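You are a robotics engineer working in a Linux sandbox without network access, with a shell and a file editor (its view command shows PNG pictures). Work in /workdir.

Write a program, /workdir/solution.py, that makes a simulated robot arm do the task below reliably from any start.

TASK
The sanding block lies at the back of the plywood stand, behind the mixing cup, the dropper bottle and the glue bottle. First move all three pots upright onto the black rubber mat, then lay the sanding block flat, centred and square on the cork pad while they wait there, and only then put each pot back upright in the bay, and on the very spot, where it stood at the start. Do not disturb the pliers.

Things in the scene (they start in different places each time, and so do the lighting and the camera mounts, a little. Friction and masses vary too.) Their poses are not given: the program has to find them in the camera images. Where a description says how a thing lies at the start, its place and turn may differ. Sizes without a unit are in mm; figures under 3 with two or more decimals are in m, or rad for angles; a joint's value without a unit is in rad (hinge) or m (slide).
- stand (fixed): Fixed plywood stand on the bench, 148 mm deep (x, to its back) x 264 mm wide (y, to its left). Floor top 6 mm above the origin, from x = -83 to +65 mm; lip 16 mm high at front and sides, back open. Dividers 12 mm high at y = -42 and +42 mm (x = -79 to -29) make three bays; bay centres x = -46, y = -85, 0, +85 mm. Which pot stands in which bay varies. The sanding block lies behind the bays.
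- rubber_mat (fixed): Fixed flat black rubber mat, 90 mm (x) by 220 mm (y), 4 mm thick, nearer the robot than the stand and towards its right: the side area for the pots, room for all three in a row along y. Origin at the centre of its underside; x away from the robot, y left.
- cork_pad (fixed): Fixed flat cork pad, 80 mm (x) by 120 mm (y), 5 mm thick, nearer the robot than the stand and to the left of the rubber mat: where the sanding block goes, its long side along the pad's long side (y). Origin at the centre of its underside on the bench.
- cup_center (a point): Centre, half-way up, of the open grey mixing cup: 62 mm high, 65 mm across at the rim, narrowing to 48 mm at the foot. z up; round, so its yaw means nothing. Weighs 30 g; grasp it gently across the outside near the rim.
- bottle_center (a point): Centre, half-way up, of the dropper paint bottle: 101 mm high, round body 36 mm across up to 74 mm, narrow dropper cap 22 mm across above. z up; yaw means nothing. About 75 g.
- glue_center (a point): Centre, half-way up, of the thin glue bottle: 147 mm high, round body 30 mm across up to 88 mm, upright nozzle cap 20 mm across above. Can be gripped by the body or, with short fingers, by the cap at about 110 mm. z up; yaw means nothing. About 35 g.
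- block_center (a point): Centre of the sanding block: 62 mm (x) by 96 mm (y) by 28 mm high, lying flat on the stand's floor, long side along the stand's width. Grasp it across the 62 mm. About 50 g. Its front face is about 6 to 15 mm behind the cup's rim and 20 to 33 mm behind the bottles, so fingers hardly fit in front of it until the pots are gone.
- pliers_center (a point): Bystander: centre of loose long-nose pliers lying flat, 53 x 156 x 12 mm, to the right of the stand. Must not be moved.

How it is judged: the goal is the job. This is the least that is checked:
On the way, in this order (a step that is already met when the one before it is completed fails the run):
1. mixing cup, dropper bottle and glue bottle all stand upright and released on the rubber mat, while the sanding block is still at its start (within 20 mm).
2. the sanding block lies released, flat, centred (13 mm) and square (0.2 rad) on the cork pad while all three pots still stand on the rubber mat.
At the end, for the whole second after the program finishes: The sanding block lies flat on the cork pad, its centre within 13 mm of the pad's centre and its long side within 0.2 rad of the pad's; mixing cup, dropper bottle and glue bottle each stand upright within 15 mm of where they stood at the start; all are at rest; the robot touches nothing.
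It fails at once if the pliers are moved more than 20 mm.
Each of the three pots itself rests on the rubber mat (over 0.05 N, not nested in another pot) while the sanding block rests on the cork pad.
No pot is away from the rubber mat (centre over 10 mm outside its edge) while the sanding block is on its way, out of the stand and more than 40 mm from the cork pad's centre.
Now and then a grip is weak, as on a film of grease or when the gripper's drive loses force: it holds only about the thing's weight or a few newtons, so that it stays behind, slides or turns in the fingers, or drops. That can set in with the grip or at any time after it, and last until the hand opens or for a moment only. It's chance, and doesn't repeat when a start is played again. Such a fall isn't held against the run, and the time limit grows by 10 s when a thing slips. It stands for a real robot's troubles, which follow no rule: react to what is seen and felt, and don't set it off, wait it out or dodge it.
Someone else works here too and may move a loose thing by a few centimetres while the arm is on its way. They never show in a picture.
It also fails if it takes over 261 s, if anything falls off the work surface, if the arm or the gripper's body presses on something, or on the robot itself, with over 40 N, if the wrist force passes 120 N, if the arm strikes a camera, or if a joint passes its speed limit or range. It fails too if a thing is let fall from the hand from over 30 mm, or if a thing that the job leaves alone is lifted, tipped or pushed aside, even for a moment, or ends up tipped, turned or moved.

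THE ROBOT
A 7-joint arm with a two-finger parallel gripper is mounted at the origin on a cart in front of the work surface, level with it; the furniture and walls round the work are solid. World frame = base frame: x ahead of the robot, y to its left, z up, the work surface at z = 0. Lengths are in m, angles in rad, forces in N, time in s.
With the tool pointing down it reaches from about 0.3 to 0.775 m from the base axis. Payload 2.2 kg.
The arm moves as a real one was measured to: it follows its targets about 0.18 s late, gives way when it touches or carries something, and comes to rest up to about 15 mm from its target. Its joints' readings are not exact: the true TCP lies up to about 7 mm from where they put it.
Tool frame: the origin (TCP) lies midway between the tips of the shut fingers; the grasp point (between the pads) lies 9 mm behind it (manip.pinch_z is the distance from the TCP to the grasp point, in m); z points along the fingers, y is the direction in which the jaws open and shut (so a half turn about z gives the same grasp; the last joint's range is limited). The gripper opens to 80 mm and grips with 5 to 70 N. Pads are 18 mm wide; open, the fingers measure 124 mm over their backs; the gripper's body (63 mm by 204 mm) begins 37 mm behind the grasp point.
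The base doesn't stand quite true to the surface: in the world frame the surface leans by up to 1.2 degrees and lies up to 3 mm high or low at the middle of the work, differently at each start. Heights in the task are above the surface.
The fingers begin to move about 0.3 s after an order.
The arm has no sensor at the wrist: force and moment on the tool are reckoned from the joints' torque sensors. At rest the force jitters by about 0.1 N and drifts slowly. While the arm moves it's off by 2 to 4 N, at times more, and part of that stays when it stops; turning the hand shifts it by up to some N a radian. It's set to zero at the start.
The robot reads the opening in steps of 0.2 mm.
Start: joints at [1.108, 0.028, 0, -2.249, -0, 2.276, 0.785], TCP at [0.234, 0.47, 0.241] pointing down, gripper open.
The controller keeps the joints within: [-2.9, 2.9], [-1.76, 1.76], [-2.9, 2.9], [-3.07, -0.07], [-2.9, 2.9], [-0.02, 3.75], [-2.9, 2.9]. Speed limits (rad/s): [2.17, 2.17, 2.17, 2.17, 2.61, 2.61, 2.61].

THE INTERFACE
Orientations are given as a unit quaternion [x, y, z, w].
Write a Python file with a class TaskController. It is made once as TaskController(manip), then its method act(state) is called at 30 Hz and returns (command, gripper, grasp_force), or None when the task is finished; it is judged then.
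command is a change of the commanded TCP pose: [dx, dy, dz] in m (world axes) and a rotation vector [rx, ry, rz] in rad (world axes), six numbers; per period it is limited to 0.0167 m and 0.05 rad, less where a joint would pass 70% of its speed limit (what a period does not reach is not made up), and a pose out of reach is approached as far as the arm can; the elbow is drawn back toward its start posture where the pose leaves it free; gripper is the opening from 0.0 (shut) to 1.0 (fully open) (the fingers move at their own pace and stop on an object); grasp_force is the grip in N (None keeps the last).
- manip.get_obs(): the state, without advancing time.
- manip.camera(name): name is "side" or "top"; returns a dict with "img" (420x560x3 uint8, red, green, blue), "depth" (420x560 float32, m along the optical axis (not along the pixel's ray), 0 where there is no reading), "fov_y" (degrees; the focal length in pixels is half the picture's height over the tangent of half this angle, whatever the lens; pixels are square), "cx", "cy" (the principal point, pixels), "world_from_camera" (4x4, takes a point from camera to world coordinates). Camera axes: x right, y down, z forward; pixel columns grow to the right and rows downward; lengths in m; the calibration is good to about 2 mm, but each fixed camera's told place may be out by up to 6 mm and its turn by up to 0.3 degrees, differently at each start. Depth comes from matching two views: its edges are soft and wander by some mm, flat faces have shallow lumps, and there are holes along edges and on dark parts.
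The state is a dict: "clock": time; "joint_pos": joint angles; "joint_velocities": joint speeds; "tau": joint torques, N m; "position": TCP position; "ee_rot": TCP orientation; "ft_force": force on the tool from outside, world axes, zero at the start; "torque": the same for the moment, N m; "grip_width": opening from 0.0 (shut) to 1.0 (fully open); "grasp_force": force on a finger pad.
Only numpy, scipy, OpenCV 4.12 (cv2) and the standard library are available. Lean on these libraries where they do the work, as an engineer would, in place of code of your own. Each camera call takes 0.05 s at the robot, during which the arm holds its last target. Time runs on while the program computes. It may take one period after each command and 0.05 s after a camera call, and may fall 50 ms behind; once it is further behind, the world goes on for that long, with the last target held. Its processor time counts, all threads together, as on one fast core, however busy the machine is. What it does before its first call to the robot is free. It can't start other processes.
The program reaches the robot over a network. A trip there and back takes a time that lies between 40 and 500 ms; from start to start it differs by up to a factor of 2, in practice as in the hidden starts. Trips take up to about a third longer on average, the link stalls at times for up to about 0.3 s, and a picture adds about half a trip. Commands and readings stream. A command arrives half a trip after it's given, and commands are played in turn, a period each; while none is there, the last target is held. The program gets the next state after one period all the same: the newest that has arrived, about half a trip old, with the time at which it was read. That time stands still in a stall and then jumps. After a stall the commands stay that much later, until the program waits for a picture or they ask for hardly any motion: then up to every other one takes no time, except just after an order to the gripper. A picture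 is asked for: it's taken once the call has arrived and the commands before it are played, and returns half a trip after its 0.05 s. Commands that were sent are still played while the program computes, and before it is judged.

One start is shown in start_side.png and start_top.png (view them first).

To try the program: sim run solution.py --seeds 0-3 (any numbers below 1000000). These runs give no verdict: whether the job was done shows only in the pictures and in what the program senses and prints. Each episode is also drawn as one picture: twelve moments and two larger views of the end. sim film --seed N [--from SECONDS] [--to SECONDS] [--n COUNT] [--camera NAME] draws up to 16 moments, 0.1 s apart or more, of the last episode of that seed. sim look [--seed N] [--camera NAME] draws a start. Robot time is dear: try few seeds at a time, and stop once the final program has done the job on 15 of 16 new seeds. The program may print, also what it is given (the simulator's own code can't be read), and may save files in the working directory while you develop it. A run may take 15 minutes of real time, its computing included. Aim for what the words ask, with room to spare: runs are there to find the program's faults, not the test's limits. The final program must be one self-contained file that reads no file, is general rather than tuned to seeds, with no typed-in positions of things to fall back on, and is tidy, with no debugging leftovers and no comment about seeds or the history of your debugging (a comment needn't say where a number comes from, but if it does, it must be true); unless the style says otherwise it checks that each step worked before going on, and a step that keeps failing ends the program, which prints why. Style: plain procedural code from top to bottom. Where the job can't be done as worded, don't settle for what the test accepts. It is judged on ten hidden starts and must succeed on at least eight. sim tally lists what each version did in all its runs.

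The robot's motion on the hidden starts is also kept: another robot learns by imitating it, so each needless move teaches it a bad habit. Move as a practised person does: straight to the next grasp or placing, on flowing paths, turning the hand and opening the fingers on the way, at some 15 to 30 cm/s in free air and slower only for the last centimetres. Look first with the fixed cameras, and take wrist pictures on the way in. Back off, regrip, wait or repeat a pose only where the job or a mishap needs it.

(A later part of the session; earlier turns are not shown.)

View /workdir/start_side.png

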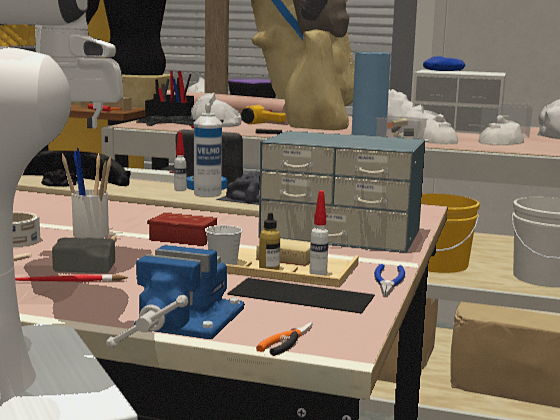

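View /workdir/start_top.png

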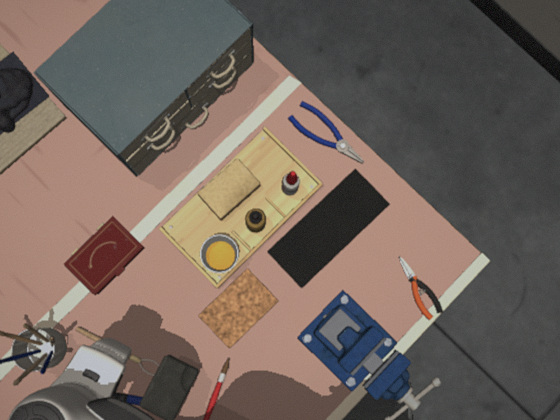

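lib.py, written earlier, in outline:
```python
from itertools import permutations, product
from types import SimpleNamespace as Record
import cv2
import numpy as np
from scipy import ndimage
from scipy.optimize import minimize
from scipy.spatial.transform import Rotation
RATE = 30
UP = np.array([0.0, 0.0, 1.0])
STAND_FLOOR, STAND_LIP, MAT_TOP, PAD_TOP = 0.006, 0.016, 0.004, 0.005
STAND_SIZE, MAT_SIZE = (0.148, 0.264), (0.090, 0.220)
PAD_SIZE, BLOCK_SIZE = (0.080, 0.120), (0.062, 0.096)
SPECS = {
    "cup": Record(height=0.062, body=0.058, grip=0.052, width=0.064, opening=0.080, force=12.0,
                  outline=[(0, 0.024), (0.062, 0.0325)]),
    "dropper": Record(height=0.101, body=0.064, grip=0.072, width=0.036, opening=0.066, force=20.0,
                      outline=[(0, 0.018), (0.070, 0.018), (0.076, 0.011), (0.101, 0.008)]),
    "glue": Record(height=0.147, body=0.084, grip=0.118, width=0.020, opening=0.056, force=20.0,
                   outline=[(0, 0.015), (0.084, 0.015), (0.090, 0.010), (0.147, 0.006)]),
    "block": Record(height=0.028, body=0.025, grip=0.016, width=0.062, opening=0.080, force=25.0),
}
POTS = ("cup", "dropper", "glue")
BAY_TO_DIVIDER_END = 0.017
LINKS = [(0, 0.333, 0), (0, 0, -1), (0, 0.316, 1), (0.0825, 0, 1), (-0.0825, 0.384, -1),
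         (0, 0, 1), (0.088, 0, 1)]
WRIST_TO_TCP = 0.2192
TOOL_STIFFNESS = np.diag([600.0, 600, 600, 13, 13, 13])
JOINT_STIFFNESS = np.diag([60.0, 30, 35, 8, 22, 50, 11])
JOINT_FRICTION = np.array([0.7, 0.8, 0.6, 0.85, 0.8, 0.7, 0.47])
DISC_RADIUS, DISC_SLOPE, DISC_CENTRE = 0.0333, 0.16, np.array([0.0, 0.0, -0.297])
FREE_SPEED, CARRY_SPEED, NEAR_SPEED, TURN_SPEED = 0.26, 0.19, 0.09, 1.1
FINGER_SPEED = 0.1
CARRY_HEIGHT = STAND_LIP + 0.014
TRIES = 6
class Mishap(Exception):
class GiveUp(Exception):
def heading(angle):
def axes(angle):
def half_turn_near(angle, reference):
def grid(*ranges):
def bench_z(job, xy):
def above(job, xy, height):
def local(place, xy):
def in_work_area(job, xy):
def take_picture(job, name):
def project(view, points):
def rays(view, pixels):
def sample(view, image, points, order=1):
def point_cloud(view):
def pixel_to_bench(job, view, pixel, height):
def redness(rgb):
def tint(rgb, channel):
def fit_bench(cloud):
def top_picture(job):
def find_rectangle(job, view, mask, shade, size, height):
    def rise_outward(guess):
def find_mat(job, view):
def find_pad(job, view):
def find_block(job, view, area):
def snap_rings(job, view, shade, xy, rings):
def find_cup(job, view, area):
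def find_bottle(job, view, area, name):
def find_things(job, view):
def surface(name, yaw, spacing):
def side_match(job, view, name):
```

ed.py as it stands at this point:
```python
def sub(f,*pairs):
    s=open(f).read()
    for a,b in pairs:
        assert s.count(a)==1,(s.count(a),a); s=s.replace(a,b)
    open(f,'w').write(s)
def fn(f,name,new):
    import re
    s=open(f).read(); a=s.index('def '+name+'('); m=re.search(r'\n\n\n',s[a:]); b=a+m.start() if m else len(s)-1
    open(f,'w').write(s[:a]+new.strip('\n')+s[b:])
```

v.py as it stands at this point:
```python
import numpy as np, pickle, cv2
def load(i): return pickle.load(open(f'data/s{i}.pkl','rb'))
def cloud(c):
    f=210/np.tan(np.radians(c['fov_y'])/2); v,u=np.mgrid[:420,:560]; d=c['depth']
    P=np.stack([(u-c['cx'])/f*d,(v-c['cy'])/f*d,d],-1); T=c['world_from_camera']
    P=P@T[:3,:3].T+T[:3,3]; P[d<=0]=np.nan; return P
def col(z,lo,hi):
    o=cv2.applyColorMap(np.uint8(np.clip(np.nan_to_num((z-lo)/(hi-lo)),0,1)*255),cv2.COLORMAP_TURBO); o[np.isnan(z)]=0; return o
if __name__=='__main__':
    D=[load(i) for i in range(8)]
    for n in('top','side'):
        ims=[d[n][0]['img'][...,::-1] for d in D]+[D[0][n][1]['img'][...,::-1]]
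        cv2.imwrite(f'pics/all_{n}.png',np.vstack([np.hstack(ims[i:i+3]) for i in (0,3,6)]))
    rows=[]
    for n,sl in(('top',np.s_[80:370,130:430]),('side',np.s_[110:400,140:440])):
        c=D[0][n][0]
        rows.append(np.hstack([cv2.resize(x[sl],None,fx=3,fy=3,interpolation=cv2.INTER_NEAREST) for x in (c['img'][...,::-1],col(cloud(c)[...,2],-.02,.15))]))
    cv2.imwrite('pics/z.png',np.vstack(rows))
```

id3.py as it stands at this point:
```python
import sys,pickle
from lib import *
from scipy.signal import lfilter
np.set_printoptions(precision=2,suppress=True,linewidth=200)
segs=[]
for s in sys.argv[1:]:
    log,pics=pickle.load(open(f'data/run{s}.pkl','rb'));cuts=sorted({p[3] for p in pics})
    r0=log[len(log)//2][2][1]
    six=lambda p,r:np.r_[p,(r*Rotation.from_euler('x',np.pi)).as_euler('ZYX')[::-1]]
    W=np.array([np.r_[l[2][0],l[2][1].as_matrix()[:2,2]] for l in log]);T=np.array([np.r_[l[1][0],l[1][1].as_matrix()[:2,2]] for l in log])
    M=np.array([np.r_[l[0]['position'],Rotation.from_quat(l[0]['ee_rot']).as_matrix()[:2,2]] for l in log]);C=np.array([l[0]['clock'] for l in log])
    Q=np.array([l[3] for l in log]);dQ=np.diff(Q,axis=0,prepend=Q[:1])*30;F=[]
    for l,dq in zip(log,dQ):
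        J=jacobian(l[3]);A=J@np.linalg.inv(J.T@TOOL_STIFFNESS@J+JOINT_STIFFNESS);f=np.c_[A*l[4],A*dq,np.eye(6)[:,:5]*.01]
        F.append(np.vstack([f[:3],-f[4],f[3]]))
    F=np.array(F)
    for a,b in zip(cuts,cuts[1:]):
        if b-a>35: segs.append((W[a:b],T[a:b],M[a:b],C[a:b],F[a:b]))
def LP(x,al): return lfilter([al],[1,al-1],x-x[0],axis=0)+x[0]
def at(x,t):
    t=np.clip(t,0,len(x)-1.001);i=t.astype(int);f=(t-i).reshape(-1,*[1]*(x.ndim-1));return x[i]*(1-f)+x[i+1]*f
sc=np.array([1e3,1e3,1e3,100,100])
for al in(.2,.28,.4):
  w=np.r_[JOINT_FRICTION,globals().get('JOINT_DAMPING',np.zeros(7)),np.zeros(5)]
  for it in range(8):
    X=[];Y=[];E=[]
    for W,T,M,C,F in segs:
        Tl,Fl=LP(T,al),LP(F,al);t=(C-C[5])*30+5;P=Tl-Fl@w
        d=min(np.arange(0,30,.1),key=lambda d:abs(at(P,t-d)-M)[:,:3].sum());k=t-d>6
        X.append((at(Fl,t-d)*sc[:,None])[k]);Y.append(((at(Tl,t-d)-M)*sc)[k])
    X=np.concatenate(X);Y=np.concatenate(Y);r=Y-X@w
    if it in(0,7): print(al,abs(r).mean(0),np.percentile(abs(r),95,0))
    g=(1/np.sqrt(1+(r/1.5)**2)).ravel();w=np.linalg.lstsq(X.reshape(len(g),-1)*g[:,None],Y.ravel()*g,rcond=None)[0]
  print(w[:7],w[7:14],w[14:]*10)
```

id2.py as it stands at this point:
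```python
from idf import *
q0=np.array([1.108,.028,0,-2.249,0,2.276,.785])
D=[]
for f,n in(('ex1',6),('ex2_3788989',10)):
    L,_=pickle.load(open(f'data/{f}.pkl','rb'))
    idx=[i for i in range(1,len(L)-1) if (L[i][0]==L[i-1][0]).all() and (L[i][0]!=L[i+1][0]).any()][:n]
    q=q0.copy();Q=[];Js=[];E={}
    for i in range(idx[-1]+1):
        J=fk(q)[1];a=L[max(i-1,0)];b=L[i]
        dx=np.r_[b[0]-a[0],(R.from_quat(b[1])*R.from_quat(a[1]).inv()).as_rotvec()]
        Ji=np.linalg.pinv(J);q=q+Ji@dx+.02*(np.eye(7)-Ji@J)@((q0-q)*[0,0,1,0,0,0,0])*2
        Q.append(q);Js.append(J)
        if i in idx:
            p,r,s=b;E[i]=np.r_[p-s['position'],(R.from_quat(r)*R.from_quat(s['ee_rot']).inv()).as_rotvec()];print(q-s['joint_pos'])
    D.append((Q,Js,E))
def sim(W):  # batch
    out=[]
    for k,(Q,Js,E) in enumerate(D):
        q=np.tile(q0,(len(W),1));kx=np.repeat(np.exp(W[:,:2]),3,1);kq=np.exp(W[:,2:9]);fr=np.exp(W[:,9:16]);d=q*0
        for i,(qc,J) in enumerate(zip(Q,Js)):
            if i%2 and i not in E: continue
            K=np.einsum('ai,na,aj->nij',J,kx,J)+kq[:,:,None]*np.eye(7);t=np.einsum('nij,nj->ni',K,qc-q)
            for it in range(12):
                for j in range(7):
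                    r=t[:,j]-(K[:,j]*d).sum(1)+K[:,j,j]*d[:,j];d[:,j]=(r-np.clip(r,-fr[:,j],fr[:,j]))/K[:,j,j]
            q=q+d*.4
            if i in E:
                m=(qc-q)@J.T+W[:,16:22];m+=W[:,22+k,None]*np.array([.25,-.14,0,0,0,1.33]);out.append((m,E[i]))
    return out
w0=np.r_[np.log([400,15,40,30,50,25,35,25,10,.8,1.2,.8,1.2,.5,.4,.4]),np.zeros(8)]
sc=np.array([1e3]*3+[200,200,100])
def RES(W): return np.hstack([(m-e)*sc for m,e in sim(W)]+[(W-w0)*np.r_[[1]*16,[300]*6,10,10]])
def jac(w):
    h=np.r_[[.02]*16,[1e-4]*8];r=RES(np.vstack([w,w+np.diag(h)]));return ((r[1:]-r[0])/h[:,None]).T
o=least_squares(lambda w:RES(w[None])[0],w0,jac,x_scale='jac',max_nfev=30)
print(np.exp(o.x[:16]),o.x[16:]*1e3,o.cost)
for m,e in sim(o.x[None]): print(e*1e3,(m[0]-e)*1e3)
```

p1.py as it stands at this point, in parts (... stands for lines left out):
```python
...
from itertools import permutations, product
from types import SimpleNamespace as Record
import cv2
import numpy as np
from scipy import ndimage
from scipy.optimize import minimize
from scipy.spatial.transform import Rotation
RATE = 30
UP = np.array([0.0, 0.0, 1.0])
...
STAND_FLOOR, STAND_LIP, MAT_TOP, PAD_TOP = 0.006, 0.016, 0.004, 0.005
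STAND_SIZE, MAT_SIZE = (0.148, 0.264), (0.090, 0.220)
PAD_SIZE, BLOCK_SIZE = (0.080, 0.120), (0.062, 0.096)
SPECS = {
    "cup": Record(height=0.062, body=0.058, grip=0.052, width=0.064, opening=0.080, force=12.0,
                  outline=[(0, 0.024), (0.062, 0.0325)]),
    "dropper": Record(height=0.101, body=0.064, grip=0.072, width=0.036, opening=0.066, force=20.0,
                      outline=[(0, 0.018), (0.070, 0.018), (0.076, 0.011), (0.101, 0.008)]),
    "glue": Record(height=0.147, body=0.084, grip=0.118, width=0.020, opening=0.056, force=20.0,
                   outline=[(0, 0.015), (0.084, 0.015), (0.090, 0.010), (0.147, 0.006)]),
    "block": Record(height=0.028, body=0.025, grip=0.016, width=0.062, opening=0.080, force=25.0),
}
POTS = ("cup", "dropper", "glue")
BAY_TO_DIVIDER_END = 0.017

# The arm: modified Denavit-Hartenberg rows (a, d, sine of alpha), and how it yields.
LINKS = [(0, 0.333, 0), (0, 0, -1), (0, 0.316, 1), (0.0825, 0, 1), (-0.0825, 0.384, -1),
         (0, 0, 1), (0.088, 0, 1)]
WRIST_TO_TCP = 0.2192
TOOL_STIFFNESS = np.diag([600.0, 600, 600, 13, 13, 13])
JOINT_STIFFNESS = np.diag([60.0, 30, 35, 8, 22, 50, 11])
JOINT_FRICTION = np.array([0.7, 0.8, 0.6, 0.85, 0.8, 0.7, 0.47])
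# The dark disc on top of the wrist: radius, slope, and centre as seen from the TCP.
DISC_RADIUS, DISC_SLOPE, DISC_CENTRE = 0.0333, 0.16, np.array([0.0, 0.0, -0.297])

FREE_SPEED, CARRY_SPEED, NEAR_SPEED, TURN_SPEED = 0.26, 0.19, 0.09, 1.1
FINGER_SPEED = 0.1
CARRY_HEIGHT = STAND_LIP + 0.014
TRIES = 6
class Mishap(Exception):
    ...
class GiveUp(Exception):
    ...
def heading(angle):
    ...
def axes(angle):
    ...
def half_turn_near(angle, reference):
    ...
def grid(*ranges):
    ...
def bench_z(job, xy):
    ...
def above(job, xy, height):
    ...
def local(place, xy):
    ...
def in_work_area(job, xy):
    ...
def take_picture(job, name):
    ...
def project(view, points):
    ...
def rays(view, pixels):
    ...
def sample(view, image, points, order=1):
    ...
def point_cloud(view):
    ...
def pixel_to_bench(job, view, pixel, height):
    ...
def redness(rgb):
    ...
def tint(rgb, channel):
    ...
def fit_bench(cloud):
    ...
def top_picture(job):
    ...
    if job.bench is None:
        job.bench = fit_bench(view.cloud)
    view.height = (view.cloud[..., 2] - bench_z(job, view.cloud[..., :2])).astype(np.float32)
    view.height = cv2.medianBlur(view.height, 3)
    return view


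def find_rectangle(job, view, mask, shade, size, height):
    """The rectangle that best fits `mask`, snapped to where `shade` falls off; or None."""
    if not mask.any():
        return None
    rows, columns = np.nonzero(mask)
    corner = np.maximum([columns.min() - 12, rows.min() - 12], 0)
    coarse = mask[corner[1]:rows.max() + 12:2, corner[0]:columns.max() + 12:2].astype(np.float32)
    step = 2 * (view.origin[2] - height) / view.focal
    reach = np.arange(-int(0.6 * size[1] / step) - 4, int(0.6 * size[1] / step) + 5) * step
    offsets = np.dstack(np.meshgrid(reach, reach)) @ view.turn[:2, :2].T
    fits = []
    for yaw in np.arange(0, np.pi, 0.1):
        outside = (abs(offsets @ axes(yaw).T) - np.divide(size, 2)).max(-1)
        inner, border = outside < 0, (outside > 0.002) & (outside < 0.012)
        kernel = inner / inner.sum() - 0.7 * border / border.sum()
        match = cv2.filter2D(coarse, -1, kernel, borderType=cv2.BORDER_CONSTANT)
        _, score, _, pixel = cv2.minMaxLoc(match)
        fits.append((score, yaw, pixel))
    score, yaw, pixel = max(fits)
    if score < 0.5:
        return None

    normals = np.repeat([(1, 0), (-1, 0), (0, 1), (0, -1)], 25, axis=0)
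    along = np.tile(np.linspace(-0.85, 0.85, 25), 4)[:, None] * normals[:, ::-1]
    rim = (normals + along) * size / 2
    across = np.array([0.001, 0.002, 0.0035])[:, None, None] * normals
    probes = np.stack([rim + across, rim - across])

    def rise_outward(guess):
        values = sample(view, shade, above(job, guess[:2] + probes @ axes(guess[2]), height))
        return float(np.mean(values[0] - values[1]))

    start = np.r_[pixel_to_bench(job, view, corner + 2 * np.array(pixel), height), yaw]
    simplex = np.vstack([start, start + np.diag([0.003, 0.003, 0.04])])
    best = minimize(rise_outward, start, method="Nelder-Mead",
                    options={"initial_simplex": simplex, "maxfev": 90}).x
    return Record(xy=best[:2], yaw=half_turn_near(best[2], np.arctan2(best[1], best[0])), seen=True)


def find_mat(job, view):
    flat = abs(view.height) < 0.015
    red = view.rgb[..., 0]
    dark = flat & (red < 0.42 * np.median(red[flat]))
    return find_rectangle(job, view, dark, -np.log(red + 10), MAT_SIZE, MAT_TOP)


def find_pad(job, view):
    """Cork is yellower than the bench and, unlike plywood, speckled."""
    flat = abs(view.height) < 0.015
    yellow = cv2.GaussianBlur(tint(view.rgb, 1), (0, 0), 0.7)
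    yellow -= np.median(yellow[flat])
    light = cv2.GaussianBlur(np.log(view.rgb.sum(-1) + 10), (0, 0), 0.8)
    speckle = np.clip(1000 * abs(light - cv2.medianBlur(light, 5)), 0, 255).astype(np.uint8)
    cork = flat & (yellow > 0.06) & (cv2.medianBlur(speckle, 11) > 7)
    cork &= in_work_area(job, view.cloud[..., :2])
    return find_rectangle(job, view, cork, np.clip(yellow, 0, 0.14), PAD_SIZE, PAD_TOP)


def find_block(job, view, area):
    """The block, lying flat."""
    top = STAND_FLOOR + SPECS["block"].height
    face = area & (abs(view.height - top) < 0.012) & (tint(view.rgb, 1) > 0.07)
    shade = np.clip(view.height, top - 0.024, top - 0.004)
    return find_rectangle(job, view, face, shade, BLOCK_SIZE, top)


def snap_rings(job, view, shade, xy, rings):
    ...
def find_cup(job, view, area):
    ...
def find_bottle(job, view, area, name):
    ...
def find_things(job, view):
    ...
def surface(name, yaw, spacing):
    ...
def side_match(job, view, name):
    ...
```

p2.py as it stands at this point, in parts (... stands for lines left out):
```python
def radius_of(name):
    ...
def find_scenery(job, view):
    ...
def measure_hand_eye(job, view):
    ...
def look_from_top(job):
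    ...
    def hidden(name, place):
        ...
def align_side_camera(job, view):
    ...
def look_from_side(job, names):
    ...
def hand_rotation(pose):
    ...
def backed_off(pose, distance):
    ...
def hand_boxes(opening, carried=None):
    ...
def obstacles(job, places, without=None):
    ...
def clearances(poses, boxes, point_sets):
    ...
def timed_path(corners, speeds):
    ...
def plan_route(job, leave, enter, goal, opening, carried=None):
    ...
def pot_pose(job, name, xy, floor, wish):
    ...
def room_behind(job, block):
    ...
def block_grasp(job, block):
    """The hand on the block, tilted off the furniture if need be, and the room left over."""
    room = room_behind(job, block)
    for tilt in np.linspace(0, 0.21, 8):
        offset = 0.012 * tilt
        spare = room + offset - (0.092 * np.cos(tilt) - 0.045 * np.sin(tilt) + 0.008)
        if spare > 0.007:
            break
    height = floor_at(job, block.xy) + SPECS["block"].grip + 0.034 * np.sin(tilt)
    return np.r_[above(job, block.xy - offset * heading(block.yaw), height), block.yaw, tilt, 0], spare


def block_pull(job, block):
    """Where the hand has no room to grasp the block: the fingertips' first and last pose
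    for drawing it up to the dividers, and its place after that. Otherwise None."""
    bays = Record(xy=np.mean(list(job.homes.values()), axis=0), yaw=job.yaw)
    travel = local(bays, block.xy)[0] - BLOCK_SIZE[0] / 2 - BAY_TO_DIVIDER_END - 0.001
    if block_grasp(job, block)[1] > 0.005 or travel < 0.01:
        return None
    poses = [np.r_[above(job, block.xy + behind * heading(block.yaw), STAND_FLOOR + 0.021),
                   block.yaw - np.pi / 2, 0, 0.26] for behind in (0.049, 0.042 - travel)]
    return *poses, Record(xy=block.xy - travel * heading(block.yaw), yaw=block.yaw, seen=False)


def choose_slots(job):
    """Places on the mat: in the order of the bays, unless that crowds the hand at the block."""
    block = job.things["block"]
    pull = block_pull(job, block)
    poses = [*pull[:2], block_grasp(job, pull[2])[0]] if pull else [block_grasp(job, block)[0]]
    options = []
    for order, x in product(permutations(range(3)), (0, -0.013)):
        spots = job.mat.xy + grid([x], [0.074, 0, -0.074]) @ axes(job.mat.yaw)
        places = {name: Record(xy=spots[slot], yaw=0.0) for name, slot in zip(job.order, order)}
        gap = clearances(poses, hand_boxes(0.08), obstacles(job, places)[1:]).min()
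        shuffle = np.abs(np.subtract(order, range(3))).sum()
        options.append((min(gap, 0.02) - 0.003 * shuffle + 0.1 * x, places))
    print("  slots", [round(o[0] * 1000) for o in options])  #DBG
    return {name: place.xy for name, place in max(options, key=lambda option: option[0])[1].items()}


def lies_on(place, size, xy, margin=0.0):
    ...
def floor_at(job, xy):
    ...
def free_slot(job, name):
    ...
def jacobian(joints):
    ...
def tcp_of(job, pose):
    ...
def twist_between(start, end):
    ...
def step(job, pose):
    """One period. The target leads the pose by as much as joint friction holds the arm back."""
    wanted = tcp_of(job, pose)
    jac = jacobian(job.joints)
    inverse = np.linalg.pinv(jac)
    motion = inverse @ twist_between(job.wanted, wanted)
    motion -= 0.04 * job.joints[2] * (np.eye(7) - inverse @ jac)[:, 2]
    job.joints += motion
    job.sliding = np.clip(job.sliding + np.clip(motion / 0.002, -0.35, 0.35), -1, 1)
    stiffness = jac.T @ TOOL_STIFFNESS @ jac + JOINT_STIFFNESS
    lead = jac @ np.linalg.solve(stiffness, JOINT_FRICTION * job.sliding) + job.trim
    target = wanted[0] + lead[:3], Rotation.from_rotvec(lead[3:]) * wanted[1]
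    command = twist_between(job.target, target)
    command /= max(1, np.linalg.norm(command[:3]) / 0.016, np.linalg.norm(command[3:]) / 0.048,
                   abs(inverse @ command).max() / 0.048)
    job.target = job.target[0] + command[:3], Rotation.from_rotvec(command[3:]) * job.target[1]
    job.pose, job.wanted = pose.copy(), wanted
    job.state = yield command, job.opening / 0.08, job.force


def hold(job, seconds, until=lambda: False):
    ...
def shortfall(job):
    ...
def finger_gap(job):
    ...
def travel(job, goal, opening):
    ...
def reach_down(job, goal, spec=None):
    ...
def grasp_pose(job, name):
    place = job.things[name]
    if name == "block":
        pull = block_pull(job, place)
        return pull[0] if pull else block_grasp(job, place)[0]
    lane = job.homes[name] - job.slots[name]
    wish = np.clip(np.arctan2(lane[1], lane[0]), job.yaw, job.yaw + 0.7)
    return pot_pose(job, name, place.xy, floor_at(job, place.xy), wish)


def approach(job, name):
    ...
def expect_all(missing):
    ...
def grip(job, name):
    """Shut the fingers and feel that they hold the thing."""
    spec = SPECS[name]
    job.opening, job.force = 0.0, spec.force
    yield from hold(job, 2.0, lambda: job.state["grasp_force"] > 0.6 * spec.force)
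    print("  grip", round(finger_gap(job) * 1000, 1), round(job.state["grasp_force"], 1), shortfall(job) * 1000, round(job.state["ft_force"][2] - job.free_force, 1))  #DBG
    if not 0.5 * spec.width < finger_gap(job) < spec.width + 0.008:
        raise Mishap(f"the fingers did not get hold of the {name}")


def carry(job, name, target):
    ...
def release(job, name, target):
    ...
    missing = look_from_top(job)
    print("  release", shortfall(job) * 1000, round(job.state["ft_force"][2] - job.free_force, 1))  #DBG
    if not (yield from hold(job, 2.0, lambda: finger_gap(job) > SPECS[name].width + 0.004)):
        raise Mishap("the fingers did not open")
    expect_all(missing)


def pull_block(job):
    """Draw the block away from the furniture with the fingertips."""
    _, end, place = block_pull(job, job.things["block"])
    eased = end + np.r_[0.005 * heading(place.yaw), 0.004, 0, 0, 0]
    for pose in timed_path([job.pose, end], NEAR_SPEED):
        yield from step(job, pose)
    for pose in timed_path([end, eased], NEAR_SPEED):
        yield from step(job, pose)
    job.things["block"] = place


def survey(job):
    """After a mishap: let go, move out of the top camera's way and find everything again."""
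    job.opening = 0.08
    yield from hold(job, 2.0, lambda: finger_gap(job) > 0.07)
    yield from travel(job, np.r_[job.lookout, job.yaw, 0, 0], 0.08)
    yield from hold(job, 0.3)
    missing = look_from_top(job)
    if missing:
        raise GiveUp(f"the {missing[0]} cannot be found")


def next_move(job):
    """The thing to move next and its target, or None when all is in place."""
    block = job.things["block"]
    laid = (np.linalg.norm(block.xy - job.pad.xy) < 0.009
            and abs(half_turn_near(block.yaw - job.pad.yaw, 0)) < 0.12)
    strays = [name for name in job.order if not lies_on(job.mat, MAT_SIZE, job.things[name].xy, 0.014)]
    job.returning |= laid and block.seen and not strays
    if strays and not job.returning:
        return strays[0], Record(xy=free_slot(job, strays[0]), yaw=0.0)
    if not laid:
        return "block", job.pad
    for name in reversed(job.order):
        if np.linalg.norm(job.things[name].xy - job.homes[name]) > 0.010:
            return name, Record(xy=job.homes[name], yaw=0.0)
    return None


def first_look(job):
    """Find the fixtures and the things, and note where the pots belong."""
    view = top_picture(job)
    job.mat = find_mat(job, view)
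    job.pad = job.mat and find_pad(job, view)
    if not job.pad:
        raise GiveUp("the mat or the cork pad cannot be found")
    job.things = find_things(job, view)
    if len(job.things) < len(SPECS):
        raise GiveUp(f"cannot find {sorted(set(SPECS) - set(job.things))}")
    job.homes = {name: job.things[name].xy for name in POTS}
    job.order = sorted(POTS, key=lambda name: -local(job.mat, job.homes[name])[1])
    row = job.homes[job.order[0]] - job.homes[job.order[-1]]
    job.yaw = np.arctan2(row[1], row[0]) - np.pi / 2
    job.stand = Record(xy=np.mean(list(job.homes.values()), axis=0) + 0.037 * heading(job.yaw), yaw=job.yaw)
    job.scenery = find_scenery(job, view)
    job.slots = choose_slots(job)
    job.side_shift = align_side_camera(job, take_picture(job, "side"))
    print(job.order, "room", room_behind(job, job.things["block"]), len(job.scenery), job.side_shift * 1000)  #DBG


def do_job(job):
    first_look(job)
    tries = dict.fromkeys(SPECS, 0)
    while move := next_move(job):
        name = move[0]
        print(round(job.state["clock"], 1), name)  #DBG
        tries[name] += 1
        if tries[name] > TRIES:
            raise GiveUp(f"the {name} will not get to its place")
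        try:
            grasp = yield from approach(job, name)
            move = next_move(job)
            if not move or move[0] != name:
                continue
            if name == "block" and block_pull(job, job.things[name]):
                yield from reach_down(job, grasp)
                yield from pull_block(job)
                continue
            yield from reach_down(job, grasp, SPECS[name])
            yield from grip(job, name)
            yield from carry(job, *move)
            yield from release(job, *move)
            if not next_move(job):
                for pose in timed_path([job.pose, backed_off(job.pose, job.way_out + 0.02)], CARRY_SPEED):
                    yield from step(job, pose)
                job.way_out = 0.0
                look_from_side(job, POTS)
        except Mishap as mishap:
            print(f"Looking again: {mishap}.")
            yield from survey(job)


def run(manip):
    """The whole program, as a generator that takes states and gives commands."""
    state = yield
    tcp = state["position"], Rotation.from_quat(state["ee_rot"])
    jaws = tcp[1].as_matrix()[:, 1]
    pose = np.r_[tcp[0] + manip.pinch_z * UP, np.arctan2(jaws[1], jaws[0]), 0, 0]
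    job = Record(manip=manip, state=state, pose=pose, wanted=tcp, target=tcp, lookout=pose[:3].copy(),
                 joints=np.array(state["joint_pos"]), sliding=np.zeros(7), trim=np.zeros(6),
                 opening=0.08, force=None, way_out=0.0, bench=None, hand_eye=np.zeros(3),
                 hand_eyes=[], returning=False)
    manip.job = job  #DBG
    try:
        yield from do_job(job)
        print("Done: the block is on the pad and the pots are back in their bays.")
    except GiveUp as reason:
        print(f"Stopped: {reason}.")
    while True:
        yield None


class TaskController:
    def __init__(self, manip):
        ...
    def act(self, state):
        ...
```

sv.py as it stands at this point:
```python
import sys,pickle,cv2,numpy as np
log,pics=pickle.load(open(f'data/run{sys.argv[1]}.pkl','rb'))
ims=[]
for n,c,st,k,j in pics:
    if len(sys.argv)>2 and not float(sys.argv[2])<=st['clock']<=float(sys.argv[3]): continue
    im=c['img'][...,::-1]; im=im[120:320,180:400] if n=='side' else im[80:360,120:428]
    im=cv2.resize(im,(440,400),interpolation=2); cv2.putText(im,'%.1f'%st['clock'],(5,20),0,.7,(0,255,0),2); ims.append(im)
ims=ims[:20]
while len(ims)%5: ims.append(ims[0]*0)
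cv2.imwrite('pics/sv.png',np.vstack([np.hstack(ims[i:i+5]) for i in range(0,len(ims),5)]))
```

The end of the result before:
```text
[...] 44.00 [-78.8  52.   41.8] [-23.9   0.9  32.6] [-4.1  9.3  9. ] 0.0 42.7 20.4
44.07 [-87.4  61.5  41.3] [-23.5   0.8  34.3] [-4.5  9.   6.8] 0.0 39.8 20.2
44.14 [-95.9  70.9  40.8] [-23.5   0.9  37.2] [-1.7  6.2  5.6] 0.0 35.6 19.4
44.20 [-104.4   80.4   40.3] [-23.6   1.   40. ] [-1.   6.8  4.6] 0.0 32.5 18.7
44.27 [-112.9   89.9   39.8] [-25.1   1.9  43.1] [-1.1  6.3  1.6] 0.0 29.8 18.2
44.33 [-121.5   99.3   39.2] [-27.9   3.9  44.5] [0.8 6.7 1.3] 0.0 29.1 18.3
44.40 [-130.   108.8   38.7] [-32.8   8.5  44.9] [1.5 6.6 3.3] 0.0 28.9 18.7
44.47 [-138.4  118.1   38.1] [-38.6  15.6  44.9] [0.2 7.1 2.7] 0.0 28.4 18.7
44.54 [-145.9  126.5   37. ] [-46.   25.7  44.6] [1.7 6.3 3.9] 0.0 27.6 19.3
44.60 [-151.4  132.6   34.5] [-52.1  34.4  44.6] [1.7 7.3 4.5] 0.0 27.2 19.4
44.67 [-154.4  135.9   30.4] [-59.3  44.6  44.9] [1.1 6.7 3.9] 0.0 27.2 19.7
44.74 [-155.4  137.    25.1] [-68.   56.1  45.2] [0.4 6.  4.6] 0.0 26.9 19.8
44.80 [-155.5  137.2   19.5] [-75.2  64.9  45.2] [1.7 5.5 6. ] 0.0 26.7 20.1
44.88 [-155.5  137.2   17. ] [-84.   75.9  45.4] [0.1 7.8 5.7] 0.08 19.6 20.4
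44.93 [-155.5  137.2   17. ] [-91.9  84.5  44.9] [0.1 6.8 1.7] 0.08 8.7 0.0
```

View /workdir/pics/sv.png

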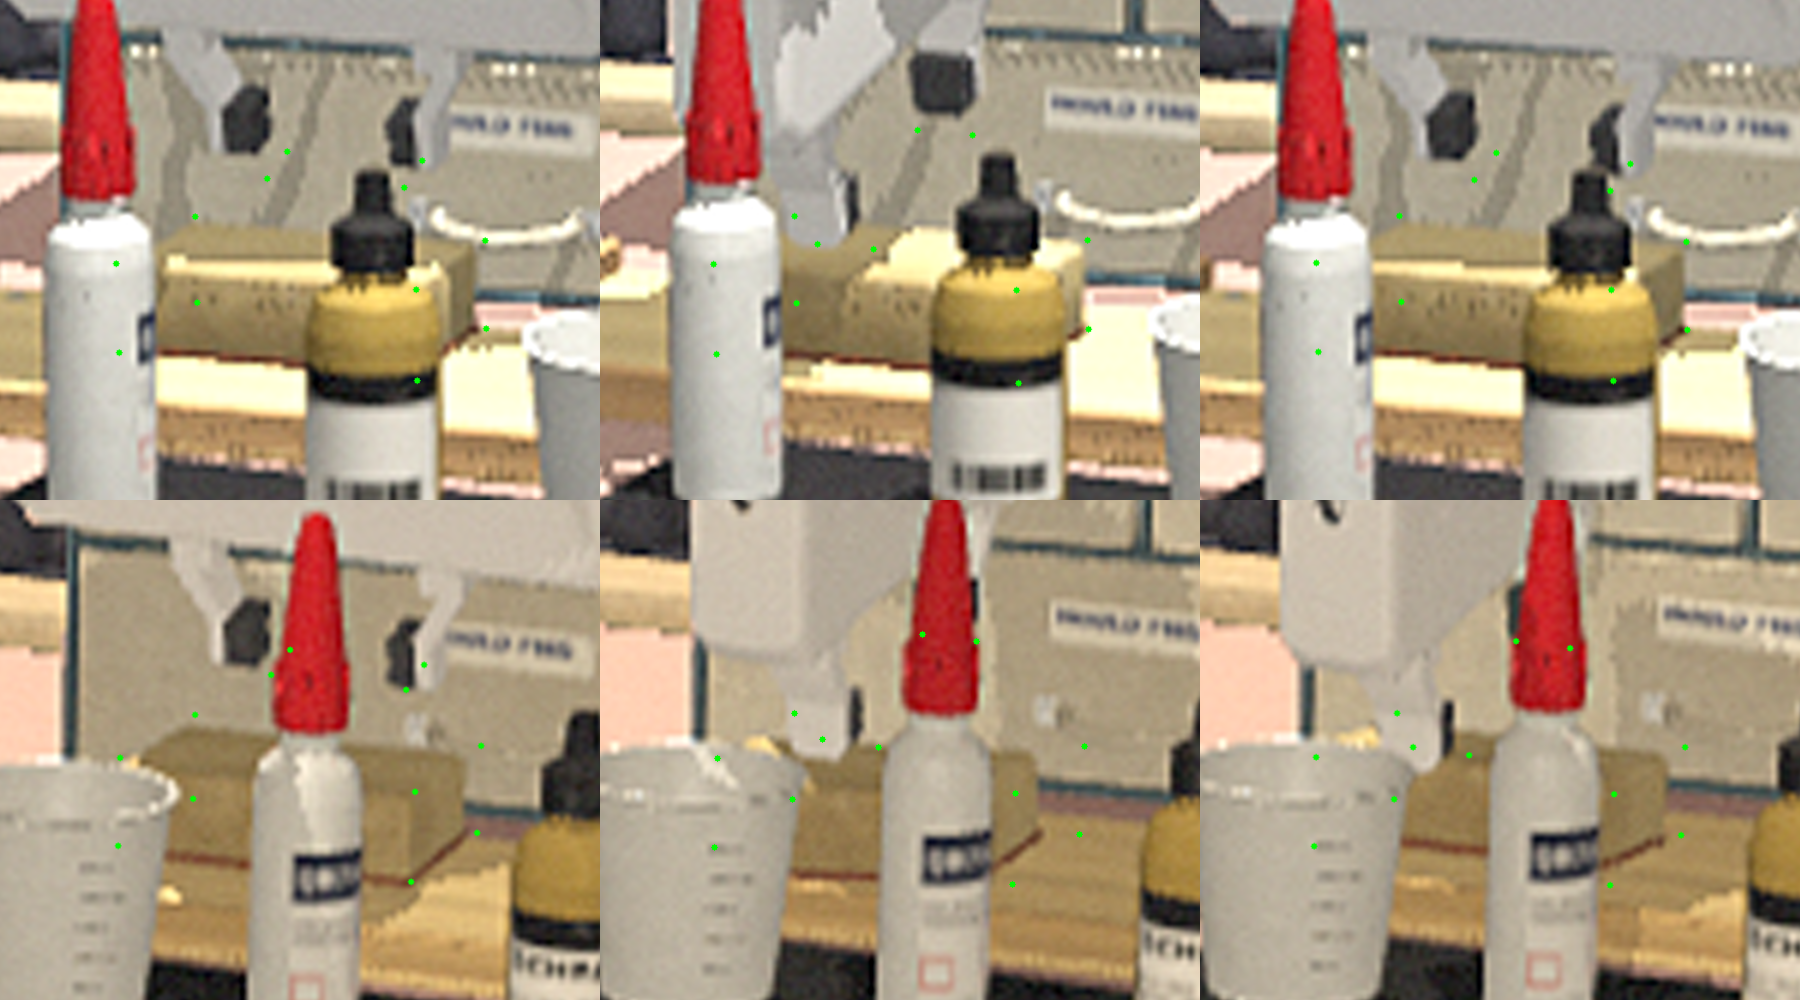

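```bash
cd /workdir; cat > id4.py <<'E'
import sys,pickle
from lib import *
from scipy.signal import lfilter
from scipy.optimize import least_squares
np.set_printoptions(precision=2,suppress=True,linewidth=200)
def LP(x,al=.35): return lfilter([al],[1,al-1],x-x[0],axis=0)+x[0]
def at(x,t):
    t=np.clip(t,0,len(x)-1.001);i=t.astype(int);f=(t-i).reshape(-1,*[1]*(x.ndim-1));return x[i]*(1-f)+x[i+1]*f
def six(p,r):
    m=r.as_matrix();return np.r_[p,m[1,2],-m[0,2],np.arctan2(m[1,1],m[0,1])]
D=[]
for s in sys.argv[1:]:
    log,pics=pickle.load(open(f'data/run{s}.pkl','rb'));cuts=sorted({p[3] for p in pics})
    W=np.array([six(*l[2]) for l in log]);T=np.array([six(*l[1]) for l in log]);M=np.array([six(l[0]['position'],Rotation.from_quat(l[0]['ee_rot'])) for l in log]);C=np.array([l[0]['clock'] for l in log])
    Q=np.array([l[3] for l in log]);dQ=np.diff(Q,axis=0,prepend=Q[:1])*30;Z=np.array([l[4] for l in log]);J=np.array([jacobian(q) for q in Q])
    for a,b in zip(cuts,cuts[1:]):
        if b-a<35: continue
        t=(C[a:b]-C[a+5])*30+5;Wl=LP(W[a:b]);d=min(np.arange(0,30,.1),key=lambda d:abs(at(Wl,t-d)-M[a:b])[:,:3].sum())
        ds=np.arange(-5,5,.05);tt=t[:,None]-d+ds;c=np.linalg.norm(at(Wl[:,:3],tt.ravel()).reshape(*tt.shape,3)-M[a:b,None,:3],axis=2)**2
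        c=ndimage.uniform_filter1d(c,9,axis=0)+(ds*.0007)**2;t=t-d+ds[c.argmin(1)];k=t>6;t=t[k]
        D.append([at(LP(x[a:b]),t) for x in(T,W,dQ,Z,J)]+[M[a:b][k]])
T,W,dQ,Z,J,M=[np.concatenate(x) for x in zip(*D)]
V=np.einsum('nij,nj->ni',J,dQ);sp=np.linalg.norm(V[:,:3],axis=1);U=V[:,:3]/np.hypot(sp,.01)[:,None]
def cross(e): e=e.copy();e[:,:3]-=U*(U*e[:,:3]).sum(1)[:,None];return e*[1e3,1e3,1e3,150,150,30]
def err(w):
    K=J.transpose(0,2,1)@(np.repeat(np.exp(w[:2]),3)[:,None]*J)+np.diag(np.exp(w[2:9]))
    return cross(T-M-(J@np.linalg.solve(K,(w[9:16]*Z+w[16:23]*dQ)[...,None]))[...,0]-w[23:29]*1e-3)
w0=np.r_[np.log([600,13,60,30,35,8,22,50,11]),.7,.8,.6,.85,.8,.7,.47,np.zeros(13)];g=1/np.hypot(1,sp/.12)[:,None]
o=least_squares(lambda w:np.r_[(err(w)*g).ravel(),np.repeat((w-w0)*np.r_[[1.5]*9,[2]*7,[.3]*7,[.3]*6],20)],w0,loss='soft_l1',max_nfev=30);w=o.x
print(np.exp(w[:9]),w[9:16],w[16:23],w[23:],sep='\n')
for n,k in(('all',sp>=0),('down',U[:,2]<-.9),('rest',sp<.003)):
    for e in(cross(W-M),err(w)): print(n,e[k].mean(0),abs(e[k]).mean(0),np.percentile(abs(e[k]),95,0))
E
python3 id4.py 5 20 21 22 23
```

```text
[476.15   4.65  41.7   48.68  12.05   2.53  19.74  70.41  11.43]
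[0.41 1.03 0.17 1.06 0.57 1.04 0.36]
[ 2.33  4.01  0.17  2.13 -1.79  1.04  0.06]
[-0.93 -0.18  0.96  3.43  1.68  3.38]
all [-0.68 -0.2   0.06  0.48  0.24  0.14] [2.54 2.07 1.5  0.64 0.51 0.39] [7.05 6.98 4.54 1.67 1.44 1.4 ]
all [-0.28 -0.13 -0.45 -0.01  0.07  0.02] [1.42 1.24 1.06 0.4  0.47 0.34] [4.01 3.72 3.68 1.06 1.58 1.18]
down [ 1.31  0.82  0.09  0.7  -0.18  0.19] [2.25 1.57 0.25 0.75 0.38 0.24] [4.39 3.49 1.1  1.76 1.08 0.47]
down [ 0.05  0.08 -0.03  0.11 -0.14  0.05] [1.4  1.34 0.2  0.32 0.37 0.2 ] [3.53 3.56 0.83 0.79 0.77 0.42]
rest [-0.08  0.22  0.53  0.56  0.1   0.24] [1.55 1.3  1.79 0.74 0.46 0.26] [4.35 3.23 5.59 1.67 2.15 0.48]
rest [ 0.07  0.1  -0.12  0.01  0.11  0.11] [1.07 1.16 1.36 0.41 0.51 0.19] [4.4  3.33 6.38 1.42 2.14 0.41]
```

```bash
cd /workdir; python3 - <<'E'
from ed import *
sub('p1.py',("[600.0, 600, 600, 13, 13, 13]","[476.0, 476, 476, 4.7, 4.7, 4.7]"),("[60.0, 30, 35, 8, 22, 50, 11]","[42.0, 49, 12, 2.6, 20, 70, 11.4]"),
("np.array([0.7, 0.8, 0.6, 0.85, 0.8, 0.7, 0.47])","np.array([0.41, 1.03, 0.17, 1.06, 0.57, 1.04, 0.36])\nJOINT_DRAG = np.array([2.3, 4.0, 0.2, 2.1, -1.5, 1.0, 0.1])\nSAG = np.array([-0.0009, -0.0002, 0.001, 0.003, 0.002, 0.003])"),("-0.297]","-0.2958]"),
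("def find_rectangle(job, view, mask, shade, size, height):\n    \"\"\"The rectangle that best fits `mask`, snapped to where `shade` falls off; or None.\"\"\"","def find_rectangle(job, view, mask, shades, size, height):\n    \"\"\"The rectangle that best fits `mask`, snapped to the edges in `shades`; or None.\"\"\""),
("""    def rise_outward(guess):
        values = sample(view, shade, above(job, guess[:2] + probes @ axes(guess[2]), height))
        return float(np.mean(values[0] - values[1]))
""","""    def flatness(guess):
        points = above(job, guess[:2] + probes @ axes(guess[2]), height)
        steps = [np.subtract(*sample(view, shade, points)).mean(0) for shade in shades]
        return -float(np.sqrt(abs(np.reshape(steps, (-1, 5)).mean(1)) + 0.02).sum())
"""),("minimize(rise_outward","minimize(flatness"),("dark, -np.log(red + 10),","dark, [np.log(red + 10)],"),("np.clip(yellow, 0, 0.14),","[np.clip(yellow, 0, 0.14)],"),
("""    shade = np.clip(view.height, top - 0.024, top - 0.004)
    return find_rectangle(job, view, face, shade,""","""    shades = [20 * np.clip(view.height, top - 0.024, top - 0.004), np.log(view.rgb[..., 0] + 10),
              3 * redness(view.rgb)]
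    return find_rectangle(job, view, face, shades,"""),("[0.001, 0.002, 0.0035]","[0.001, 0.0025]"))
sub('p2.py',("JOINT_FRICTION * job.sliding) + job.trim","JOINT_FRICTION * job.sliding + JOINT_DRAG * motion * RATE) + SAG"),(" trim=np.zeros(6),",""),
("        offset = 0.012 * tilt\n        spare = room + offset -","        spare = room -"),(' + 0.034 * np.sin(tilt)',''),("block.xy - offset * heading(block.yaw), height","block.xy, height"),
("(0.049, 0.042 - travel)","(0.052, FINGERTIP_TO_BLOCK - travel)"),(" - BAY_TO_DIVIDER_END - 0.001"," - BAY_TO_DIVIDER_END + 0.001"),
("[0.074, 0, -0.074]","[-0.074, 0, 0.074]"),("key=lambda name: -local","key=lambda name: local"),
("""    lane = job.homes[name] - job.slots[name]
    wish = np.clip(np.arctan2(lane[1], lane[0]), job.yaw, job.yaw + 0.7)
""",""),("floor_at(job, place.xy), wish)","floor_at(job, place.xy), job.yaw)"),
("    job.returning |= laid and block.seen and not strays\n","    job.returning = job.seen_laid or (laid and (job.returning or not strays))\n    job.seen_laid |= job.returning and block.seen\n"),("returning=False","returning=False, seen_laid=False"),
("""    yield from hold(job, 2.0, lambda: job.state["grasp_force"] > 0.6 * spec.force)
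""","""    gaps = []
    for _ in range(2 * RATE):
        yield from step(job, job.pose)
        gaps.append((job.state["clock"], finger_gap(job)))
        earlier = [gap for clock, gap in gaps if clock < job.state["clock"] - 0.05]
        if earlier and earlier[-1] < min(finger_gap(job) + 0.001, spec.opening - 0.005):
            break
"""),("if not 0.5 * spec.width < finger_gap(job) < spec.width + 0.008:","if not 0.55 * spec.width < finger_gap(job) < spec.width + 0.008 or shortfall(job)[2] < -0.012:"),
("""    job.opening = 0.08
    yield from hold(job, 2.0,""","""    job.opening = 0.08
    yield from hold(job, 0.8)
    yield from hold(job, 2.0,"""),
("travel < 0.01:","travel < 0.012:"))
sub('p1.py',("BAY_TO_DIVIDER_END = 0.017","BAY_TO_DIVIDER_END = 0.017\nFINGERTIP_TO_BLOCK = 0.041"),("TRIES = 6","TRIES = 8"))
fn('p2.py','pull_block','''
def pull_block(job):
    """Draw the block away from the furniture with the fingertips, and feel how far it came."""
    _, end, place = block_pull(job, job.things["block"])
    for pose in timed_path([job.pose, end], 0.05):
        yield from step(job, pose)
    look_from_side(job, POTS)
    back = heading(place.yaw)
    print("  pull", shortfall(job) * 1000)  #DBG
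    place.xy -= (shortfall(job)[:2] @ back) * back
    job.things["block"] = place
    for pose in timed_path([end, end + np.r_[0.006 * back, 0.003, 0, 0, 0]], NEAR_SPEED):
        yield from step(job, pose)
''')
E
cat p1.py p2.py > lib.py; cat > t4.py <<'E'
from lib import *
import pickle,sys
np.set_printoptions(precision=1,suppress=True,linewidth=200)
ims=[]
for s in (5,20,21,22,23):
    log,pics=pickle.load(open(f'data/run{s}.pkl','rb'));j=pics[2][4]
    for n,c,st,k,_ in [p for p in pics if p[0]=='top'][:5]:
        job=Record(**j,manip=Record(camera=lambda n:c));v=top_picture(job);b=find_things(job,v).get('block')
        if b: print(s,local(job.stand,b.xy)*1e3,round(b.yaw-job.yaw,3),end='; ')
    print()
from v import load
for i in range(24):
    d=load(i);job=Record(bench=None,manip=Record(camera=lambda n:d[n][0]));v=top_picture(job);job.mat=find_mat(job,v);pad=find_pad(job,v);b=find_things(job,v)['block']
    im=cv2.resize(d['top'][0]['img'][...,::-1],None,fx=3,fy=3,interpolation=2)
    for p,sz,h in((pad,PAD_SIZE,.005),(b,BLOCK_SIZE,.034)):
        P=project(v,above(job,p.xy+(grid([-.5,0,.5],[-.5,0,.5])*sz)@axes(p.yaw),h))[0]*3+1
        for q in P: cv2.circle(im,tuple(np.int32(q+.5)),2,(255,0,0),-1)
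        ims.append(cv2.getRectSubPix(im,(250,250),tuple(P[4])))
cv2.imwrite('pics/sv.png',np.vstack([np.hstack(ims[i:i+8]) for i in range(0,48,8)]))
E
python3 t4.py
```

View /workdir/pics/sv.png

```text
5 [ 39.  -12.5] 0.017; 5 [ 39.  -10.6] 0.033; 5 [ 39.  -12.6] 0.022; 5 [ 39.2 -12.3] 0.033; 5 [ 39.2 -12.3] 0.029; 
20 [35.3 -1.8] 0.033; 20 [35.8 -1. ] 0.005; 20 [34.9  0.1] 0.029; 20 [34.9 -0.4] 0.045; 20 [36.2 -1.3] 0.016; 
21 [34.4 11.3] 0.009; 21 [18.   1.4] -1.444; 21 [34.5 11.4] 0.006; 21 [31.8 11.7] 0.002; 21 [34.5 11.3] 0.011; 
22 [38.1 14.6] 0.029; 22 [37.7 14.4] 0.008; 22 [37.6 14.5] 0.018; 22 [37.7 14.5] 0.015; 22 [37.3 14.4] 0.022; 
23 [ 37.7 -10. ] 0.022; 23 [ 38.  -20.9] 0.027; 23 [ 38. -10.] 0.022; 23 [ 37.7 -10. ] 0.028; 23 [ 37.8 -10.2] 0.019;
```

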